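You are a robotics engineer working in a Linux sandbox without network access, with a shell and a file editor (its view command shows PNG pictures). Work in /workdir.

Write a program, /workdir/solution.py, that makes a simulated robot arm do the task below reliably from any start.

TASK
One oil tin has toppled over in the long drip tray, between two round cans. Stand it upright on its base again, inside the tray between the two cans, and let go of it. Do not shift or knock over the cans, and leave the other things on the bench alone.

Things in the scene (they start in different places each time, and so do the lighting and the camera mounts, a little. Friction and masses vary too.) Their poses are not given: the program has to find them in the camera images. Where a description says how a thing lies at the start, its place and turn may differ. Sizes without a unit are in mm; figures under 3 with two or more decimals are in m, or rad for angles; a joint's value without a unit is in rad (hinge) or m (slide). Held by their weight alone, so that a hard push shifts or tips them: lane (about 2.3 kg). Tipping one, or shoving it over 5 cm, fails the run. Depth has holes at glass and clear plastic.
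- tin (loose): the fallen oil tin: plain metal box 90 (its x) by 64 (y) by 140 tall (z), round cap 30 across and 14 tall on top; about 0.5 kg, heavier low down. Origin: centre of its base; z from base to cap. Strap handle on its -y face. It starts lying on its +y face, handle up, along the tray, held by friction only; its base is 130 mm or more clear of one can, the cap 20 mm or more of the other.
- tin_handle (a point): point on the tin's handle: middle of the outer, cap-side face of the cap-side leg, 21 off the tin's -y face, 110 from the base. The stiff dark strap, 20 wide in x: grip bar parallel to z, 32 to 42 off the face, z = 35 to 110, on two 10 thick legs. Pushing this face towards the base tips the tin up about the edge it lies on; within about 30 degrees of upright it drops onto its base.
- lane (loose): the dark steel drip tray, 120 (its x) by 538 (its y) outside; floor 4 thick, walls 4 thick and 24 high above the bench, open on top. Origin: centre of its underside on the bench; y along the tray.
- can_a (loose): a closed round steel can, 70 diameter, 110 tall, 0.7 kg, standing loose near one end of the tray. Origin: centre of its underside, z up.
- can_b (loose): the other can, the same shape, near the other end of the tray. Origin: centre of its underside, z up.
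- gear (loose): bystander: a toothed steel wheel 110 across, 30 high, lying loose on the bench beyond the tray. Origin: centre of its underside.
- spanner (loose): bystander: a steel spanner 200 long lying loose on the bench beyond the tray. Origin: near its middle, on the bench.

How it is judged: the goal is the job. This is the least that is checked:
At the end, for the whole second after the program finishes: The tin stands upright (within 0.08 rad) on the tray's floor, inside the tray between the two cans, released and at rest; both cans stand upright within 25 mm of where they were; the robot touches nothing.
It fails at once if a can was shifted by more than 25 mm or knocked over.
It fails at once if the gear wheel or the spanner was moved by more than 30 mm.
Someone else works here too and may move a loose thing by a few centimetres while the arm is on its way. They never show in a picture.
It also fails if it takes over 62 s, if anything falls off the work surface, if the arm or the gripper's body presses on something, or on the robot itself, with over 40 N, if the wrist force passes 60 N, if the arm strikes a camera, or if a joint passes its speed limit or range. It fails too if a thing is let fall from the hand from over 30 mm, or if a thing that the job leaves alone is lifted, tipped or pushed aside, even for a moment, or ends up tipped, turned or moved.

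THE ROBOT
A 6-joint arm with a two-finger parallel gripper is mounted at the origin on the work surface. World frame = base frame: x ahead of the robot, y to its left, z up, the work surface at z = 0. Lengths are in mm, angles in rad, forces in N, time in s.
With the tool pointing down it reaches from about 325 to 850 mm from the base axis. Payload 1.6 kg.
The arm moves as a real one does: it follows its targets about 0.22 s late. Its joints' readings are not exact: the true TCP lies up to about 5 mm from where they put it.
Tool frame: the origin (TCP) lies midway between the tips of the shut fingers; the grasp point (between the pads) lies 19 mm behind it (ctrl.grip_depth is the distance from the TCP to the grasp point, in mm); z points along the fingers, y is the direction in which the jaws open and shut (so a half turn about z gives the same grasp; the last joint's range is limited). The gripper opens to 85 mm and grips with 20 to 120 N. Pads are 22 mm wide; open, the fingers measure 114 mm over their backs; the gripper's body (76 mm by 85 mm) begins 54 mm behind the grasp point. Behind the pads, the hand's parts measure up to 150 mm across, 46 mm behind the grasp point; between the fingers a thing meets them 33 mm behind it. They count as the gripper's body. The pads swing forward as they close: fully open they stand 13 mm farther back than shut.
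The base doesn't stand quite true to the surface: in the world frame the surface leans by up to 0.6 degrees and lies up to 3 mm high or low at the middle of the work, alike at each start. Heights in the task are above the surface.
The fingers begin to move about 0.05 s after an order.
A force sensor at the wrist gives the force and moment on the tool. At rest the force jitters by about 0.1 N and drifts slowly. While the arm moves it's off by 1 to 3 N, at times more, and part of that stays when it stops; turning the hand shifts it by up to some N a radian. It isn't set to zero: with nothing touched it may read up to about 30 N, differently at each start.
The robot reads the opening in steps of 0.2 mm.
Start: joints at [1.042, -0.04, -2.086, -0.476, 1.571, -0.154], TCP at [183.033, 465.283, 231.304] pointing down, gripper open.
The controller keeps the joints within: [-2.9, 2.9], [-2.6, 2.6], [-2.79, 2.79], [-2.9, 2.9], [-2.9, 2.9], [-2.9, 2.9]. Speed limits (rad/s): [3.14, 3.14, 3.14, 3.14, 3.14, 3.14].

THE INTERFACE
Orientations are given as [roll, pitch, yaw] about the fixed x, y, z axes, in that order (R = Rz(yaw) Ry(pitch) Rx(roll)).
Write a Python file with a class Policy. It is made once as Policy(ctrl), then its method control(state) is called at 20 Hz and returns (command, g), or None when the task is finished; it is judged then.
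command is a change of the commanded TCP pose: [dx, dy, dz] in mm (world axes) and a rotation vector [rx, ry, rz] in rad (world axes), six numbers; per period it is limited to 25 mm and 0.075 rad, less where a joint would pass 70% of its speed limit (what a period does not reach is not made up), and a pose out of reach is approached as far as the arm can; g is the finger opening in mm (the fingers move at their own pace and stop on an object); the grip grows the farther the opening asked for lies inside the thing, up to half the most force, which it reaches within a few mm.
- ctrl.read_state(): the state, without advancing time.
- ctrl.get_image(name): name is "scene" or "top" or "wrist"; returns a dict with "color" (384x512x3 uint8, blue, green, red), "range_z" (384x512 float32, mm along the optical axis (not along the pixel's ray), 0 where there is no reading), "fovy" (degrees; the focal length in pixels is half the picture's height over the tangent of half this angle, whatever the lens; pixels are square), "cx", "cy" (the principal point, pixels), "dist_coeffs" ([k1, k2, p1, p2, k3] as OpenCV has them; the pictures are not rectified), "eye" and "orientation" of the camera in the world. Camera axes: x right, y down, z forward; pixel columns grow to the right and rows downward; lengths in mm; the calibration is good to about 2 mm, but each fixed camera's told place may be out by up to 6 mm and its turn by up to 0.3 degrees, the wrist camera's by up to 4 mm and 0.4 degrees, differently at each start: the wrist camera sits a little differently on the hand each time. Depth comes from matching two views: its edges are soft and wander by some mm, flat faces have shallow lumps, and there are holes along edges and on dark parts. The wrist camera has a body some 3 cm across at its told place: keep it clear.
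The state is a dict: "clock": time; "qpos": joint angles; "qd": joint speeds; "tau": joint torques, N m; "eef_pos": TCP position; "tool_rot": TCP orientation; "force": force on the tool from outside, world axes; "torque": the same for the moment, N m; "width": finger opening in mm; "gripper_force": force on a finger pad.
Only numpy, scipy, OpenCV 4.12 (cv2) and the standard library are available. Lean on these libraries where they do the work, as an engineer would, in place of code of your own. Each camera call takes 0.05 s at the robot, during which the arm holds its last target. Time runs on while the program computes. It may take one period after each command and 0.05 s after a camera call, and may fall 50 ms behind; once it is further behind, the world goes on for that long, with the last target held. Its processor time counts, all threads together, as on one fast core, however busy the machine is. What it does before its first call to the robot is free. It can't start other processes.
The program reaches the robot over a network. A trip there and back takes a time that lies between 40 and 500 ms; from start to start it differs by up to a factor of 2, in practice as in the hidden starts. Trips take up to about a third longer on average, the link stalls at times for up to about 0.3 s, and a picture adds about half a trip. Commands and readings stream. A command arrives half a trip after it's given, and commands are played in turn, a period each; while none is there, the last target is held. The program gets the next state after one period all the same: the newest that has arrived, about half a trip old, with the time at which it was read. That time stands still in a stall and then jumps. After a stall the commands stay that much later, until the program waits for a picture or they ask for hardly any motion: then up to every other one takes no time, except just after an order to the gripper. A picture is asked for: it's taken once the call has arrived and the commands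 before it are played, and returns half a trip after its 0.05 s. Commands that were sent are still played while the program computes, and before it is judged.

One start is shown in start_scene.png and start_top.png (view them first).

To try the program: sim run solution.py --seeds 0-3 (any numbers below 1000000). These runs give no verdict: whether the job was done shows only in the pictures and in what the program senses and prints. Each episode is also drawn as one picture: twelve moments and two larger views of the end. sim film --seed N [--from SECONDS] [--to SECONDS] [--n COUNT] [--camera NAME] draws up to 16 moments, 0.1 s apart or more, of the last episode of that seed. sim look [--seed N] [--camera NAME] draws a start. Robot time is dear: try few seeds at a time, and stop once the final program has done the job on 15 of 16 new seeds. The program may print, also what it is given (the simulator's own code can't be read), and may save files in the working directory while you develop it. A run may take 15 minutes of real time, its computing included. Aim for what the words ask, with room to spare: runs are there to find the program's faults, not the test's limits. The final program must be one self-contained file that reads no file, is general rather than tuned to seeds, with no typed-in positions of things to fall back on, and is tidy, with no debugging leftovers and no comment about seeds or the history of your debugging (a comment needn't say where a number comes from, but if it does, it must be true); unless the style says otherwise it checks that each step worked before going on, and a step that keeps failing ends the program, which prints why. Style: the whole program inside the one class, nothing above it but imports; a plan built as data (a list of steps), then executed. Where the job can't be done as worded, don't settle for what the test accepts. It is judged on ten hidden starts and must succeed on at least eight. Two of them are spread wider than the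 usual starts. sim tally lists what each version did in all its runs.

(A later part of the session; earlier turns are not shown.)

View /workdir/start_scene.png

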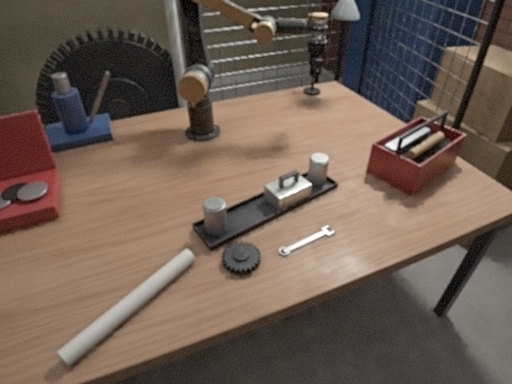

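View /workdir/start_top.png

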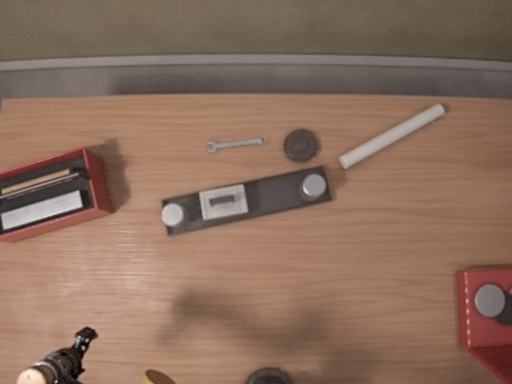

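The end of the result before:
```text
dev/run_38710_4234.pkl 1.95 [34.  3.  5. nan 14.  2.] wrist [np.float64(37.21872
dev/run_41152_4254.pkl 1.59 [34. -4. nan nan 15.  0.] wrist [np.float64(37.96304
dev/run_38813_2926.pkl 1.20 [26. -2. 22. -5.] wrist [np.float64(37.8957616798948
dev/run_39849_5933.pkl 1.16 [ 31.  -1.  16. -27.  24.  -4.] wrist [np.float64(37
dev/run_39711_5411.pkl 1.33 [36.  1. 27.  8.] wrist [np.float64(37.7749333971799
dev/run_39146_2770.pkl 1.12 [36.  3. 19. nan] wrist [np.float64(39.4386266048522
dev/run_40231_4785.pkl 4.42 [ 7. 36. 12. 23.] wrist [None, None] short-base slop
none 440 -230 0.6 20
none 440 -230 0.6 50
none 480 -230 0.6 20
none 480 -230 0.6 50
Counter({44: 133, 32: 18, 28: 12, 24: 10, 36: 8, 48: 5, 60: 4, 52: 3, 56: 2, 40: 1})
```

```bash
cd /workdir; cat solution.py dev/wrap.py > dev/inj2.py; cat >> dev/inj2.py <<'E'

_B2=Policy
class Policy(_B2):
    seen=set()
    def once(s,k):
        if k not in s.seen: s.seen.add(k); raise s.Fault('injected')
    def survey(s):
        yield from super().survey()
        s.swap_ends()
        d=np.array([-45,-25])@s.axes(s.tin); s.tin[:2]+=d; s.tray[:2]+=d
    def set_down(s):
        yield from super().set_down(); s.once('down')
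    def inspect(s):
        yield from super().inspect(); s.once('insp')
E
sim run dev/inj2.py --seeds 118
```

```text
seed 118: ran (46.81 s, 0.79 s of it while the program computed)
  peaks (forces smoothed over 0.04 s; joint_speed as a share of its limit): {'wrist_N': 8.06, 'joint_speed': 0.33}
  printed:
    [0.0] calibrate
    [0.2] survey
    [0.3] hover
       lean 44 cans [479.67   3.27 587.32 418.92] gaps [-102.53  102.24] clear 73
       cap None    tin [519.25 184.62] 7.544 floor -2.7 tray 7.598 off 1.2 hand [110.25 -25.8 ] w 85.1
    [6.3] confirm cap
       cap 1    tin [519.7  184.99] 7.564 floor -2.8 tray 7.597 off 1.3 hand [156.95  -2.83] w 85.1
    'confirm cap' failed: there is no cap at this end of the tin; going on from 'hover'.
    [12.1] hover
       lean 44 cans [590.5  408.81 480.59   5.46] gaps [-59.71 134.22] clear 95
       cap 38    tin [559.66 315.68] 10.698 floor -0.9 tray 10.745 off 0.7 hand [154.12   0.32] w 85.1
    [15.5] confirm cap
    [15.5] approach
       lean 44 cans [586.12 419.13 480.08   2.46] gaps [-71.66 133.77] clear 95
       cap None    tin [558.87 317.28] 10.718 floor -1.1 tray 10.738 off 2.1 hand [89.3  -0.56] w 85.1
    [17.6] grasp
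       cap None    tin [559.47 317.29] 10.706 floor -1.3 tray 10.739 off 1.7 hand [88.18  0.48] w 19.1
    [19.7] lift
    [21.3] centre
    [23.0] turn
    [26.7] align
       held off -2.9 twist -0.009 tilt 0.007 gap 11.2
       held off 0.8 twist 0.000 tilt -0.004 gap 11.9
    [28.4] set down
    'set down' failed: injected; going on from 'align'.
    [34.7] align
       held off 0.7 twist 0.001 tilt -0.004 gap 6.1
    [35.3] set down
    [38.6] release
    [41.1] inspect
    'inspect' failed: injected; going on from 'inspect'.
    [44.1] inspect
    Done: the tin stands upright in the tray.
       fix [0.89 0.67 0.19] /workdir/dev/run_40231_4785.pkl
seed 118 drawn, picture: /workdir/pics/film_9_118.png
1 run
```

View /workdir/pics/film_9_118.png

```bash
cd /workdir; cat solution.py
```

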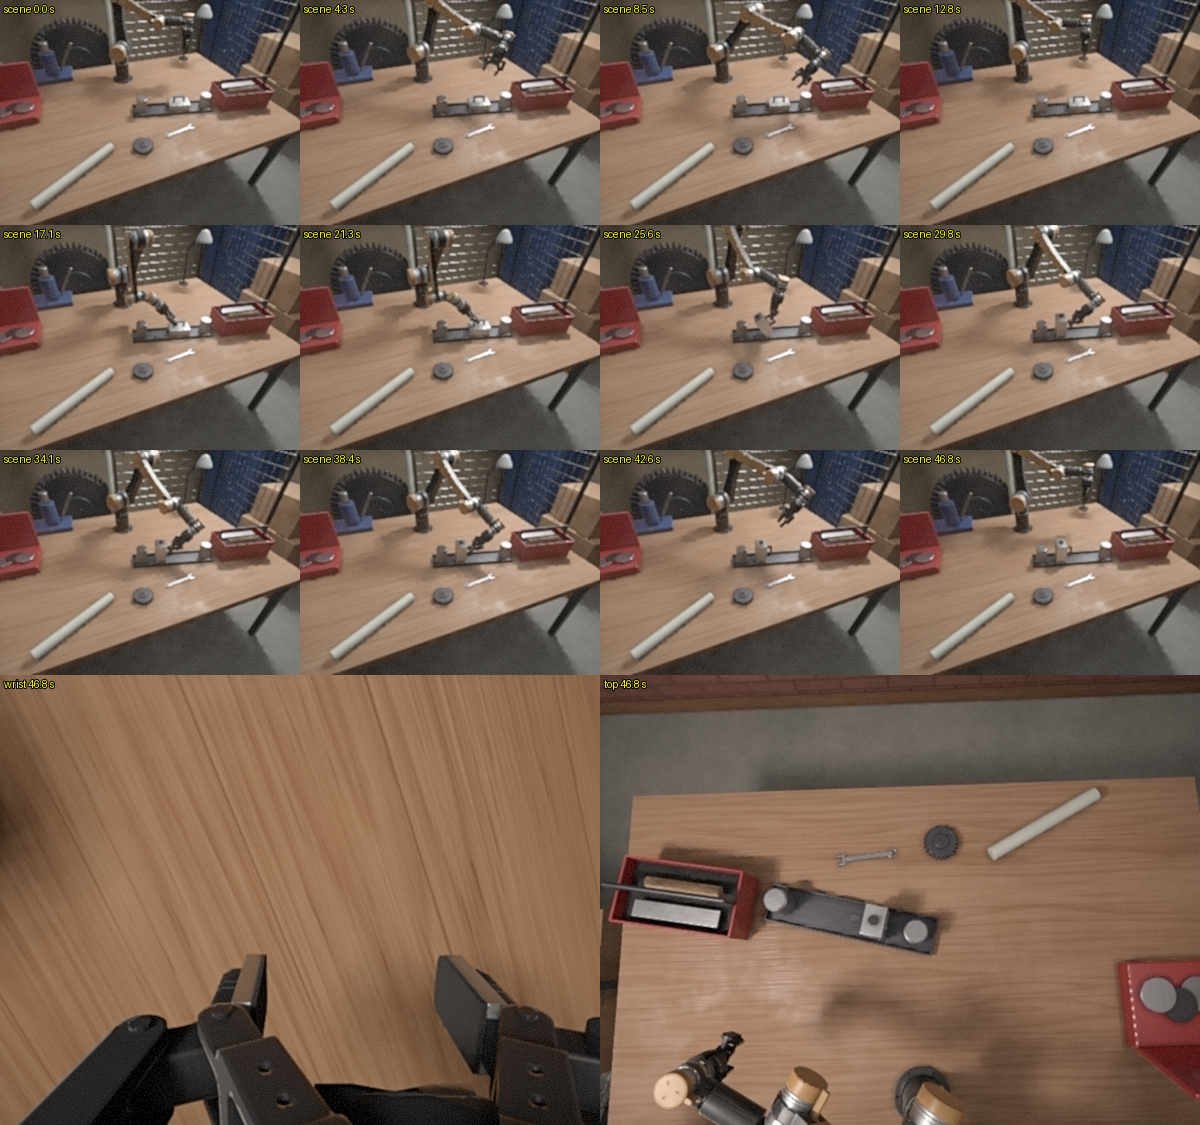

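```text
from collections import Counter, deque, namedtuple
from itertools import product

import cv2
import numpy as np
from scipy.optimize import least_squares
from scipy.spatial.transform import Rotation


class Policy:
    """Stands the fallen oil tin upright in its tray.

    The hand leans towards the cap, grips the handle, lifts the tin just off the
    tray's floor, turns it a quarter turn about the jaw axis and sets it down by
    touch. Lengths are in mm, angles in rad.

    A hand pose is [x, y, z of the grasp point, yaw, lean]: yaw points from the
    tin's cap to its base (the wrist camera's side), lean is towards the cap.
    A line is [x, y, angle]: a point and the direction from base to cap.
    """

    class Fault(Exception):
        """A step did not work."""

    Step = namedtuple("Step", "name action recovery resume")
    View = namedtuple("View", "eye points height normal")

    # The things.
    TIN_WIDTH, TIN_DEPTH, TIN_HEIGHT, HANDLE_WIDTH = 90.0, 64.0, 140.0, 20.0
    FLOOR, WALL_TOP, WALL_OFFSET = 4.0, 24.0, 58.0
    CAN_RADIUS, CAN_TOP = 35.0, 114.0
    CAP_RELIEF = 15.0  # least rise of the cap over what is seen beside it

    # The robot.
    LINKS = (243.8, 367.2, 343.5, 76.6, 203.3, 222.1)
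    JOINT_LOW = np.array([-2.9, -2.6, -2.79, -2.9, 0.25, -2.9])  # short of singular poses too
    JOINT_HIGH = np.array([2.9, 2.6, -0.25, 2.9, 2.9, 2.9])
    BODY_BACK, BODY_RADIUS, CAMERA_RADIUS, PAD_HALF_WIDTH = 54.0, 42.0, 18.0, 11.0
    PERIOD, OPEN = 0.05, 85.0

    # The manoeuvre.
    GRIP_ALONG, GRIP_OFF = 88.0, 36.0  # grasp point: from the base, off the face
    SWING_REACH = 115.0                # the turning tin's reach from the grasp point
    LEANS = np.radians([44, 48, 40, 52, 36, 56, 32, 28, 60, 24])  # in order of preference
    STANDOFFS = (100.0, 65.0)
    AMPLE_JOINT_ROOM, AMPLE_CAN_ROOM = 0.3, 22.0
    TRAVEL_HEIGHT, LIFT, CARRY_LEG = 240.0, 12.0, 80.0
    BUMP_FORCE, TOUCH_FORCE, TOUCH_SPEED = 14.0, 3.0, 3.0
    TRIES, TIME_LIMIT = 3, 59.0

    def __init__(self, ctrl):
        self.ctrl = ctrl
        self.rays = {}
        self.forces = deque(maxlen=5)
        self.opening = self.OPEN
        self.camera_fix = np.zeros(3)
        self.tin = self.tray = None
        step = self.Step
        self.plan = [
            step("calibrate", self.calibrate, None, "calibrate"),
            step("survey", self.survey, None, "survey"),
            step("hover", self.hover, self.withdraw, "survey"),
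            step("confirm cap", self.confirm_cap, self.withdraw, "hover"),
            step("approach", self.approach, self.back_out, "hover"),
            step("grasp", self.grasp, self.back_out, "hover"),
            step("lift", self.lift, self.put_back, "hover"),
            step("centre", self.centre, self.put_back, "hover"),
            step("turn", self.turn, self.ease_up, "turn"),
            step("align", self.align, None, "align"),
            step("set down", self.set_down, self.ease_up, "align"),
            step("release", self.release, None, "release"),
            step("inspect", self.inspect, self.withdraw, "inspect"),
        ]
        self.runner = self.execute()

    def control(self, state):
        self.state = state
        self.forces.append(np.array(state["force"]))
        if state["clock"] > self.TIME_LIMIT:
            print("Stopped: out of time.")
            return None
        command = next(self.runner, None)
        return None if command is None else (command, self.opening)

    def execute(self):
        """Runs the plan; a failed step is recovered from and tried again."""
        names = [step.name for step in self.plan]
        failures, index = Counter(), 0
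        while index < len(self.plan):
            step = self.plan[index]
            try:
                yield from step.action()
                index += 1
            except self.Fault as fault:
                failures[step.name] += 1
                if failures[step.name] >= self.TRIES:
                    print(f"Stopped: '{step.name}' keeps failing: {fault}.")
                    return
                print(f"'{step.name}' failed: {fault}; going on from '{step.resume}'.")
                if step.recovery:
                    yield from step.recovery()
                index = names.index(step.resume)
        print("Done: the tin stands upright in the tray.")

    def require(self, condition, reason):
        if not condition:
            raise self.Fault(reason)

    # ------------------------------------------------------------------ steps

    def calibrate(self):
        """Corrects the wrist camera's told place from its view of the pads."""
        yield from self.hold(1)
        image = self.ctrl.get_image("wrist")
        self.sync()
        to_tool = self.rot.inv()
        grasp_point = self.tcp - self.rot.apply([0, 0, self.ctrl.grip_depth])
        self.home = np.r_[grasp_point, self.state["tool_rot"][2], 0.0]
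        self.pose = self.home.copy()
        self.camera_place = to_tool.apply(image["eye"] - grasp_point)
        x, y, z = to_tool.apply(self.cloud("wrist", image).reshape(-1, 3) - grasp_point).T
        pads = (z > -26) & (z < -4) & (abs(x) < 20) & (abs(abs(y) - self.OPEN / 2) < 12)
        self.require(pads.sum() > 200, "the wrist camera does not see the pads")
        side = np.percentile(x[pads], 90)
        faces = [y[pads & (x < side - 7) & (x > side - 20) & (y * s > 0)] for s in (-1, 1)]
        self.require(min(map(len, faces)) > 30, "the wrist camera sees only one pad")
        error = np.array([side - self.PAD_HALF_WIDTH, np.mean([np.median(f) for f in faces]), 0])
        self.require(np.linalg.norm(error) < 9, "the pads are not where they should be")
        camera = Rotation.from_euler("xyz", image["orientation"])
        self.camera_fix = camera.inv().apply(self.rot.apply(-error))

    def survey(self):
        """Finds the lying tin, the end with the cap, and the cans with the fixed cameras."""
        yield from self.hold(1)
        found = []
        for name in ("top", "scene"):
            view = self.look(name)
            size = (self.TIN_HEIGHT, self.TIN_WIDTH)
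            for centre, angle, _ in self.patches(view, self.FLOOR + self.TIN_DEPTH, size):
                line = np.r_[centre[:2], angle]
                tin = np.r_[centre[:2] - self.axes(line)[0] * self.TIN_HEIGHT / 2, angle]
                cans = self.flanking_cans(view, line)
                found.append((view, tin, centre[2], cans))
        flanked = [entry for entry in found if entry[3] is not None]
        self.require(flanked, "no tin is seen lying between two cans")
        _, self.tin, face_z, self.cans = flanked[0]
        self.floor_z = face_z - self.TIN_DEPTH
        span = self.cans[1] - self.cans[0]
        self.tray = np.r_[self.cans.mean(0), np.arctan2(span[1], span[0])]

        evidence = 0.0
        for view, tin, _, _ in found:
            tin = min(tin, self.turned_round(tin), key=lambda t: -np.cos(t[2] - self.tin[2]))
            if np.linalg.norm(tin[:2] - self.tin[:2]) < 40:
                ends = [self.cap_relief(view, t) or 0.0 for t in (tin, self.turned_round(tin))]
                evidence += ends[0] - ends[1]
        if evidence < 0:
            self.swap_ends()

    def hover(self):
        """Brings the hand over the tin and measures everything from there."""
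        self.choose_lean()
        target = self.backed(self.grasp_pose(self.lean), self.standoff)
        if np.linalg.norm(target[:2] - self.pose[:2]) > 120:
            yield from self.travel(target)
        else:
            yield from self.move(target)
        yield from self.hold(6)
        self.update_cans()
        self.hover_view = self.measure_lying_tin()

    def confirm_cap(self):
        """Makes sure, from close by, that the hand leans over the end with the cap."""
        relief = self.cap_relief(self.hover_view, self.tin)
        for closer in (0, 35):
            if relief is None:
                target = self.backed(self.grasp_pose(self.lean), self.standoff)
                yield from self.move(target + np.r_[closer * self.axes(self.tin)[0], 0, 0, 0])
                yield from self.hold(6)
                relief = self.cap_relief(self.measure_lying_tin(), self.tin)
        self.require(relief is not None, "the tin's end is not in view")
        if relief < self.CAP_RELIEF:
            self.swap_ends()
            raise self.Fault("there is no cap at this end of the tin")

    def approach(self):
        """Puts the open fingers around the handle, following the tin if it was moved."""
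        self.choose_lean()
        yield from self.move(self.backed(self.grasp_pose(self.lean), 0.75 * self.standoff))
        for _ in range(3):
            yield from self.move(self.grasp_pose(self.lean), speed=90, limit=self.BUMP_FORCE)
            yield from self.hold(6)
            self.measure_lying_tin()
            miss = np.linalg.norm(self.grasp_pose(self.lean)[:3] - self.pose[:3])
            self.require(miss < 15, f"the tin has moved by {miss:.0f} mm")
            if miss < 4:
                return
        raise self.Fault("the fingers do not line up with the handle")

    def grasp(self):
        """Closes on the handle and notes where the tin is in the hand."""
        yield from self.move(self.grasp_pose(self.lean))
        yield from self.set_fingers(self.HANDLE_WIDTH + 14, 120)
        self.empty_force = self.force()
        yield from self.set_fingers(self.HANDLE_WIDTH - 14, 35)
        yield from self.hold(6)
        self.measure_lying_tin()
        yield from self.wait_for(self.holding, "the fingers did not close on the handle")
        along = self.to_line(self.tin, self.pose)[0]
        self.require(abs(along - self.GRIP_ALONG) < 12, "the grip is off its place on the handle")
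        self.grip = np.array([self.pose[2] - self.floor_z, along])
        self.picked_at = self.pose.copy()

    def lift(self):
        """Lifts the tin just off the floor and feels its weight."""
        self.update_cans()
        yield from self.move(self.pose + [0, 0, self.LIFT, 0, 0], speed=25)
        yield from self.settle()
        weight = self.empty_force[2] - self.force()[2]
        self.require(1.5 < weight < 14, f"the hand carries {weight:.1f} N, not a tin's weight")

    def centre(self):
        """Carries the tin along the tray's middle to where there is room to turn it."""
        for _ in range(3):
            target = self.turning_pose(self.lean)
            target[2] = self.pose[2]
            distance = np.linalg.norm(target[:2] - self.pose[:2])
            share = min(1.0, self.CARRY_LEG / max(distance, 1.0))
            yield from self.move(self.pose + share * (target - self.pose), 60, self.BUMP_FORCE)
            if distance < 10:
                break
            yield from self.hold(6)
            view = self.look("wrist")
            self.sync()
            base_at = self.to_line(self.tray, self.pose)[0] - self.grip[1]
            self.measure_tray(view, self.to_line(self.tray, view.points)[0] < base_at - 50)
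        self.require(self.holding(), "the handle slipped out of the fingers")

    def turn(self):
        """Turns the tin upright with its lowest edge just above the floor."""
        path = np.tile(self.pose, (40, 1))
        path[:, 4] = np.linspace(self.pose[4], self.lean - np.pi / 2, len(path))
        turned = self.lean - path[:, 4]
        rise = self.grip @ [np.cos(turned), np.sin(turned)]
        path[:, 2] += rise - rise[0]
        yield from self.follow(path, speed=60, turn_rate=0.45, limit=self.BUMP_FORCE)
        self.require(self.holding(), "the handle slipped out of the fingers")

    def align(self):
        """Looks at the held tin, and squares and centres it over the tray's floor."""
        for _ in range(3):
            yield from self.hold(8)
            offset, twist, tilt, self.gap = self.measure_held_tin()
            if abs(offset) < 2.5 and abs(twist) < 0.03 and abs(tilt) < 0.025 and self.gap > 2:
                return
            shift = -offset * self.axes(self.tray)[1]
            rise = max(0.0, 6 - self.gap)
            yield from self.move(self.pose + np.r_[shift, rise, -twist, -tilt], speed=25)
        raise self.Fault("the tin does not hang square over the tray")

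    def set_down(self):
        """Lowers the tin until the floor takes its weight."""
        floor_at = self.pose[2] - self.gap
        yield from self.settle()
        free = self.force()[2]
        while self.force(2)[2] - free < self.TOUCH_FORCE:
            self.require(self.pose[2] > floor_at - 12, "the tin does not meet the floor")
            yield self.command(self.pose - [0, 0, self.TOUCH_SPEED * self.PERIOD, 0, 0])
        overshoot = self.state["eef_pos"][2] - self.tcp[2]
        yield self.command(self.pose + [0, 0, overshoot, 0, 0])
        yield from self.hold(10)
        self.require(self.pose[2] < floor_at + 6, "the tin met something above the floor")
        self.require(self.force()[2] - free > self.TOUCH_FORCE / 2, "the floor does not bear the tin")

    def release(self):
        """Opens the fingers gently and takes the hand away."""
        yield from self.set_fingers(self.HANDLE_WIDTH + 8, 25)
        yield from self.set_fingers(60, 100)
        yield from self.wait_for(lambda: self.state["width"] > 50, "the fingers do not open")
        yield from self.move(self.parting_pose(self.pose))

    def inspect(self):
        """Checks that the tin stands level, at its full height, between the cans."""
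        yield from self.hold(6)
        top = self.FLOOR + self.TIN_HEIGHT
        for name in ("top", "scene"):
            view = self.look(name)
            for centre, _, height in self.patches(view, top, (self.TIN_WIDTH, self.TIN_DEPTH)):
                along, across = self.to_line(self.tray, centre)
                ends = self.to_line(self.tray, self.cans)[0]
                if ends[0] < along < ends[1] and abs(across) < 20 and abs(height - top) < 5:
                    return
        raise self.Fault("the tin is not seen standing in the tray")

    # ------------------------------------------------------------- recoveries

    def back_out(self):
        yield from self.set_fingers(self.OPEN, 100)
        yield from self.hold(10)
        yield from self.move(self.backed(self.pose, self.standoff), speed=100)

    def put_back(self):
        if self.holding():
            yield from self.move(self.picked_at + [0, 0, 2, 0, 0], speed=40)
        yield from self.back_out()

    def ease_up(self):
        yield from self.move(self.pose + [0, 0, 6, 0, 0], speed=25)
        yield from self.hold(15)

    def withdraw(self):
        """Takes the arm out of the fixed cameras' way."""
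        yield from self.travel(self.home)
        yield from self.hold(6)

    # --------------------------------------------------------------- geometry

    @staticmethod
    def axes(line):
        c, s = np.cos(line[2]), np.sin(line[2])
        return np.array([[c, s], [-s, c]])

    def to_line(self, line, points):
< truncated lines 324-383 >
...if abs(bend) >= 1:
            return None
        q3 = -np.arccos(bend)
        q2 = np.arctan2(r, h) + np.arctan2(fore * np.sin(q3), upper + fore * bend)
        return np.array([q1, q2, q3, pitch - q2 + q3, np.arccos(-z @ left),
                         np.arctan2(-y @ link, x @ link)])

    def joint_room(self, pose):
        """Least distance of a joint from the end of its range."""
        q = self.joints(pose)
        return -1.0 if q is None else np.minimum(q - self.JOINT_LOW, self.JOINT_HIGH - q).min()

    def can_clearance(self, pose):
        """Least distance from the gripper's body or the camera to a can, side on."""
        c, s = np.cos(pose[4]), np.sin(pose[4])
        flank = np.outer(self.BODY_BACK + np.arange(0, 150, 5), [s, c])
        side = self.BODY_RADIUS * np.array([c, -s])
        outline = np.vstack([flank + side, flank - side, self.camera_offset(pose[4])])
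        outline += [self.to_line(self.tray, pose)[0], pose[2] - self.floor_z + self.FLOOR]
        beside = abs(outline[:, :1] - self.to_line(self.tray, self.cans)[0]) - self.CAN_RADIUS
        distance = np.hypot(np.maximum(beside, 0), np.maximum(outline[:, 1:] - self.CAN_TOP, 0))
        distance[-1] -= self.CAMERA_RADIUS
        return distance.min()

    def choose_lean(self):
        """Picks the lean and standoff that leave the job room in the joints and by the cans."""
        options = []
        for standoff, lean in product(self.STANDOFFS, self.LEANS):
            grasp, start = self.grasp_pose(lean), self.turning_pose(lean)
            end = start - [0, 0, 0, 0, np.pi / 2]
            start[2] = grasp[2]
            poses = [self.backed(grasp, standoff), grasp, start, end, self.parting_pose(end)]
            room = min(min(map(self.joint_room, poses)) / self.AMPLE_JOINT_ROOM,
                       min(map(self.can_clearance, poses)) / self.AMPLE_CAN_ROOM)
            options.append((room, lean, standoff))
            if room >= 1:
                break
        room, self.lean, self.standoff = max(options, key=lambda option: option[0])
        self.require(room > 0.2, "the handle cannot be reached clear of the cans")

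    # ------------------------------------------------------------- perception

    def cloud(self, name, image):
        """World points for all pixels; NaN where there is no reading."""
        depth = cv2.medianBlur(image["range_z"], 3)
        rows, cols = depth.shape
        if name not in self.rays:
            f = rows / 2 / np.tan(np.radians(image["fovy"]) / 2)
            matrix = np.array([[f, 0, image["cx"]], [0, f, image["cy"]], [0, 0, 1]])
            pixels = np.dstack(np.meshgrid(np.arange(cols), np.arange(rows))).astype(float)
            flat = cv2.undistortPoints(pixels.reshape(-1, 1, 2), matrix, image["dist_coeffs"])
            self.rays[name] = np.dstack([flat.reshape(rows, cols, 2), np.ones((rows, cols))])
        points = self.rays[name] * np.where(depth > 0, depth, np.nan)[..., None]
        if name == "wrist":
            points += self.camera_fix
        return points @ Rotation.from_euler("xyz", image["orientation"]).as_matrix().T + image["eye"]

    def look(self, name):
        """Takes a picture: points, their heights above the bench, and their normals."""
        image = self.ctrl.get_image(name)
        points = self.cloud(name, image)
        sample = points[::4, ::4].reshape(-1, 3)
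        reach = np.hypot(sample[:, 0], sample[:, 1])
        bench = (abs(sample[:, 2]) < 20) & (reach > 200) & (reach < 950)
        if self.tray is not None:
            bench &= abs(self.to_line(self.tray, sample)[1]) > self.WALL_OFFSET + 12
        self.require(bench.sum() > 100, f"the {name} camera does not see the bench")
        plane = self.fit_plane(sample[bench, :2], sample[bench, 2])
        height = points[..., 2] - points[..., :2] @ plane[:2] - plane[2]
        normal = np.cross(cv2.Sobel(points, -1, 0, 1, ksize=5), cv2.Sobel(points, -1, 1, 0, ksize=5))
        normal /= np.linalg.norm(normal, axis=2, keepdims=True) + 1e-9
        return self.View(np.array(image["eye"]), points, height, normal)

    @staticmethod
    def fit_plane(inputs, values):
        """Robust linear fit: the two slopes and the constant."""
        design = np.c_[inputs, np.ones(len(values))]
        weight = 1 / (1 + ((values - np.median(values)) / 5) ** 2)
        for _ in range(8):
            plane = np.linalg.lstsq(design * weight[:, None], values * weight, rcond=None)[0]
            weight = 1 / (1 + ((design @ plane - values) / 2) ** 2)
        return plane

    @staticmethod
    def patches(view, height, size):
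        """Level patches of a given height and size: (centre, long side's angle, height)."""
        mask = (abs(view.height - height) < 8).astype(np.uint8)
        mask = cv2.morphologyEx(mask, cv2.MORPH_OPEN, np.ones((3, 3), np.uint8))
        count, labels, stats, _ = cv2.connectedComponentsWithStats(mask)
        found = []
        for label in range(1, count):
            if not 40 < stats[label, cv2.CC_STAT_AREA] < 5000:
                continue
            patch = labels == label
            points = view.points[patch]
            centre, sides, degrees = cv2.minAreaRect(points[:, :2].astype(np.float32))
            if np.all(abs(np.sort(sides)[::-1] - size) < 20):
                angle = np.radians(degrees + 90 * (sides[0] < sides[1]))
                found.append((np.r_[centre, np.median(points[:, 2])], angle,
                              np.median(view.height[patch])))
        return found

    def find_cans(self, view):
        tops = self.patches(view, self.CAN_TOP, (2 * self.CAN_RADIUS,) * 2)
        return np.array([centre[:2] for centre, _, _ in tops]).reshape(-1, 2)

    def flanking_cans(self, view, line):
        """The nearest cans behind and ahead of a tin centred on the line, or None."""
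        cans = self.find_cans(view)
        along, across = self.to_line(line, cans)
        pair = []
        for ahead in (-along, along):
            fits = np.flatnonzero((ahead > 80) & (ahead < 400) & (abs(across) < 25 + 0.2 * ahead))
            if not len(fits):
                return None
            pair.append(cans[fits[np.argmin(ahead[fits])]])
        return np.array(pair)

    def update_cans(self):
        """Finds the cans again; one that the arm hides keeps its last known place."""
        missing = {0, 1}
        for name in ("top", "scene"):
            for can in self.find_cans(self.look(name)):
                for index in list(missing):
                    if np.linalg.norm(can - self.cans[index]) < 70:
                        self.cans[index] = can
                        missing.remove(index)
            if not missing:
                return

    def cap_relief(self, view, tin):
        """How much higher the view is where the cap belongs than beside it; None if hidden."""
        level = self.FLOOR + self.TIN_DEPTH / 2 + 6
        share = (view.eye[2] - level) / (view.eye[2] - view.height)
        along, across = self.to_line(tin, view.eye + (view.points - view.eye) * share[..., None])
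        face = self.FLOOR + self.TIN_DEPTH
        end = (abs(along - self.TIN_HEIGHT - 9) < 6) & (view.height < face + 6)
        middle = view.height[end & (abs(across) < 11)]
        beside = view.height[end & (abs(abs(across) - 30) < 8)]
        if min(len(middle), len(beside)) < 9 or beside.mean() > face - 12:
            return None
        return middle.mean() - beside.mean()

    def measure_tray(self, view, region):
        """Fits the tray's centre line to the tops of its long walls within a region."""
        along, across = self.to_line(self.tray, view.points)
        rim = region & (abs(view.height - self.WALL_TOP + 3) < 6) & (abs(across) < 130)
        self.require(rim.sum() > 200, "the tray's walls are not seen")
        along, across = along[rim], across[rim]
        middle = np.median(along)
        along = along - middle

        shifts, best = np.arange(-60, 61), (-1, 0, 0)
        for slope in np.arange(-0.25, 0.25, 0.01):
            lateral = np.sort(across - slope * along)
            left, right = (np.searchsorted(lateral, shifts + wall + 3)
                           - np.searchsorted(lateral, shifts + wall - 3)
                           for wall in (self.WALL_OFFSET, -self.WALL_OFFSET))
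            score = left.astype(float) * right
            best = max(best, (score.max(), shifts[score.argmax()], slope))
        self.require(best[0] > 60 ** 2, "the tray's two walls are not both seen")

        def residual(p):
            return abs(across - p[0] - p[1] * along) - p[2]

        shift, slope, _ = least_squares(residual, [*best[1:], self.WALL_OFFSET],
                                        loss="cauchy", f_scale=1.5).x
        origin = self.tray[:2] + np.array([middle, shift]) @ self.axes(self.tray)
        self.tray = np.r_[origin, self.tray[2] + np.arctan(slope)]

    def measure_lying_tin(self):
        """Measures the lying tin's upper face, and the tray beyond it, from the wrist."""
        view = self.look("wrist")
        self.sync()
        along, across = self.to_line(self.tin, view.points)
        face = ((abs(view.height - self.FLOOR - self.TIN_DEPTH) < 4) & (view.normal[..., 2] > 0.9)
                & (along > -70) & (along < self.TIN_HEIGHT + 70) & (abs(across) < 110))
        face = cv2.morphologyEx(face.astype(np.uint8), cv2.MORPH_OPEN, np.ones((3, 3), np.uint8))
        points = view.points[face > 0]
        self.require(len(points) > 2000, "the tin is not under the wrist camera")

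        # The face is narrowest measured square to the tin's axis.
        angles = self.tin[2] + np.arange(-0.3, 0.3, 0.004)
        lateral = np.c_[-np.sin(angles), np.cos(angles)] @ points[::3, :2].T
        low, high = np.percentile(lateral, [1, 99], axis=1)
        best = np.argmin(high - low)
        width = high[best] - low[best]
        self.require(abs(width - self.TIN_WIDTH) < 10, f"the tin seems {width:.0f} mm wide")
        axes = self.axes([0, 0, angles[best]])
        worn = (self.TIN_WIDTH - width) / 2
        base = np.percentile(points[:, :2] @ axes[0], 0.5) - worn
        self.tin = np.r_[np.array([base, (low[best] + high[best]) / 2]) @ axes, angles[best]]
        self.floor_z = np.median(points[:, 2]) - self.TIN_DEPTH
        self.measure_tray(view, self.to_line(self.tin, view.points)[0] < -40)
        return view

    def measure_held_tin(self):
        """The upright tin's sideways offset and twist in the tray, tilt and ground gap."""
        view = self.look("wrist")
        self.sync()
        face_at = self.to_line(self.tray, self.pose)[0] + self.grip[0] - self.TIN_DEPTH
        self.measure_tray(view, self.to_line(self.tray, view.points)[0] < face_at + 10)
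        face_at = self.to_line(self.tray, self.pose)[0] + self.grip[0] - self.TIN_DEPTH
        along, across = self.to_line(self.tray, view.points)
        facing = view.normal[..., :2] @ self.axes(self.tray)[0] < -0.85
        face = facing & (abs(along - face_at) < 28) & (abs(across) < 70) & (view.height < 130)
        self.require(face.sum() > 2000, "the held tin is not seen")
        along, across, height = along[face], across[face], view.height[face]
        flanks = abs(across - np.median(across)) > self.HANDLE_WIDTH
        plane = self.fit_plane(np.c_[across, height][flanks], along[flanks])
        on_plane = abs(np.c_[across, height] @ plane[:2] + plane[2] - along) < 2.5
        low, high = np.percentile(across[on_plane], [1, 99])
        width = high - low
        self.require(abs(width - self.TIN_WIDTH) < 10, f"the held tin seems {width:.0f} mm wide")
        twist, tilt = -np.arctan(plane[0]), np.arctan(plane[1])
        edge = np.percentile(height[on_plane], 0.5) - (self.TIN_WIDTH - width) / 2
        gap = edge - self.FLOOR - self.TIN_DEPTH * max(0.0, np.sin(tilt))
        return (low + high) / 2, twist, tilt, gap

    def holding(self):
        return abs(self.state["width"] - self.HANDLE_WIDTH) < 4 and self.state["gripper_force"] > 15

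    def force(self, count=5):
        return np.mean(list(self.forces)[-count:], axis=0)

    # ----------------------------------------------------------------- motion

    def sync(self):
        """Takes the resting arm's reading as the pose that commands start from."""
        self.state = self.ctrl.read_state()
        self.tcp = np.array(self.state["eef_pos"])
        self.rot = Rotation.from_euler("xyz", self.state["tool_rot"])

    def command(self, pose):
        """The command that takes the target to a pose."""
        rot = self.rotation(pose)
        tcp = pose[:3] + rot.apply([0, 0, self.ctrl.grip_depth])
        change = np.r_[tcp - self.tcp, (rot * self.rot.inv()).as_rotvec()]
        self.pose, self.tcp, self.rot = pose.copy(), tcp, rot
        return change

    def hold(self, periods):
        for _ in range(periods):
            yield np.zeros(6)

    def wait_for(self, condition, reason, periods=50):
        for _ in range(periods):
            if condition():
                return
            yield from self.hold(1)
        raise self.Fault(reason)

    def settle(self):
        def arrived():
            return (np.linalg.norm(self.state["eef_pos"] - self.tcp) < 1.5
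                    and np.abs(self.state["qd"]).max() < 0.02)

        yield from self.wait_for(arrived, "the arm does not come to rest at its target")
        yield from self.hold(self.forces.maxlen)

    def set_fingers(self, opening, speed):
        periods = int(abs(opening - self.opening) / speed / self.PERIOD) + 1
        for self.opening in np.linspace(self.opening, opening, periods + 1)[1:]:
            yield from self.hold(1)

    def follow(self, path, speed, turn_rate, limit=None):
        """Follows poses at the given mean speeds; a force change over limit is a fault."""
        legs = np.diff(path, axis=0)
        times = np.maximum(np.linalg.norm(legs[:, :3], axis=1) / speed,
                           np.linalg.norm(legs[:, 3:], axis=1) / turn_rate)
        times = np.r_[0, np.cumsum(times + 1e-9)]
        periods = int(times[-1] / self.PERIOD) + 5
        free = self.force()
        for u in np.linspace(0, 1, periods + 1)[1:]:
            now = times[-1] * u * u * (3 - 2 * u)
            yield self.command(np.array([np.interp(now, times, column) for column in path.T]))
            push = np.linalg.norm(self.force(2) - free)
            self.require(limit is None or push < limit, f"the hand met {push:.0f} N")

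    def move(self, pose, speed=120, limit=None):
        yield from self.follow(np.array([self.pose, pose]), speed, 0.6, limit)

    def travel(self, pose):
        """Goes to a far pose in an arc over the things on the bench."""
        u = np.linspace(0, 1, 40)
        path = self.pose + np.outer(u, pose - self.pose)
        ramp = np.sin(np.pi / 2 * np.minimum(1, 4 * np.minimum(u, 1 - u)))
        path[:, 2] += ramp * np.maximum(0, self.TRAVEL_HEIGHT - path[:, 2])
        yield from self.follow(path, 220, 0.8)
```

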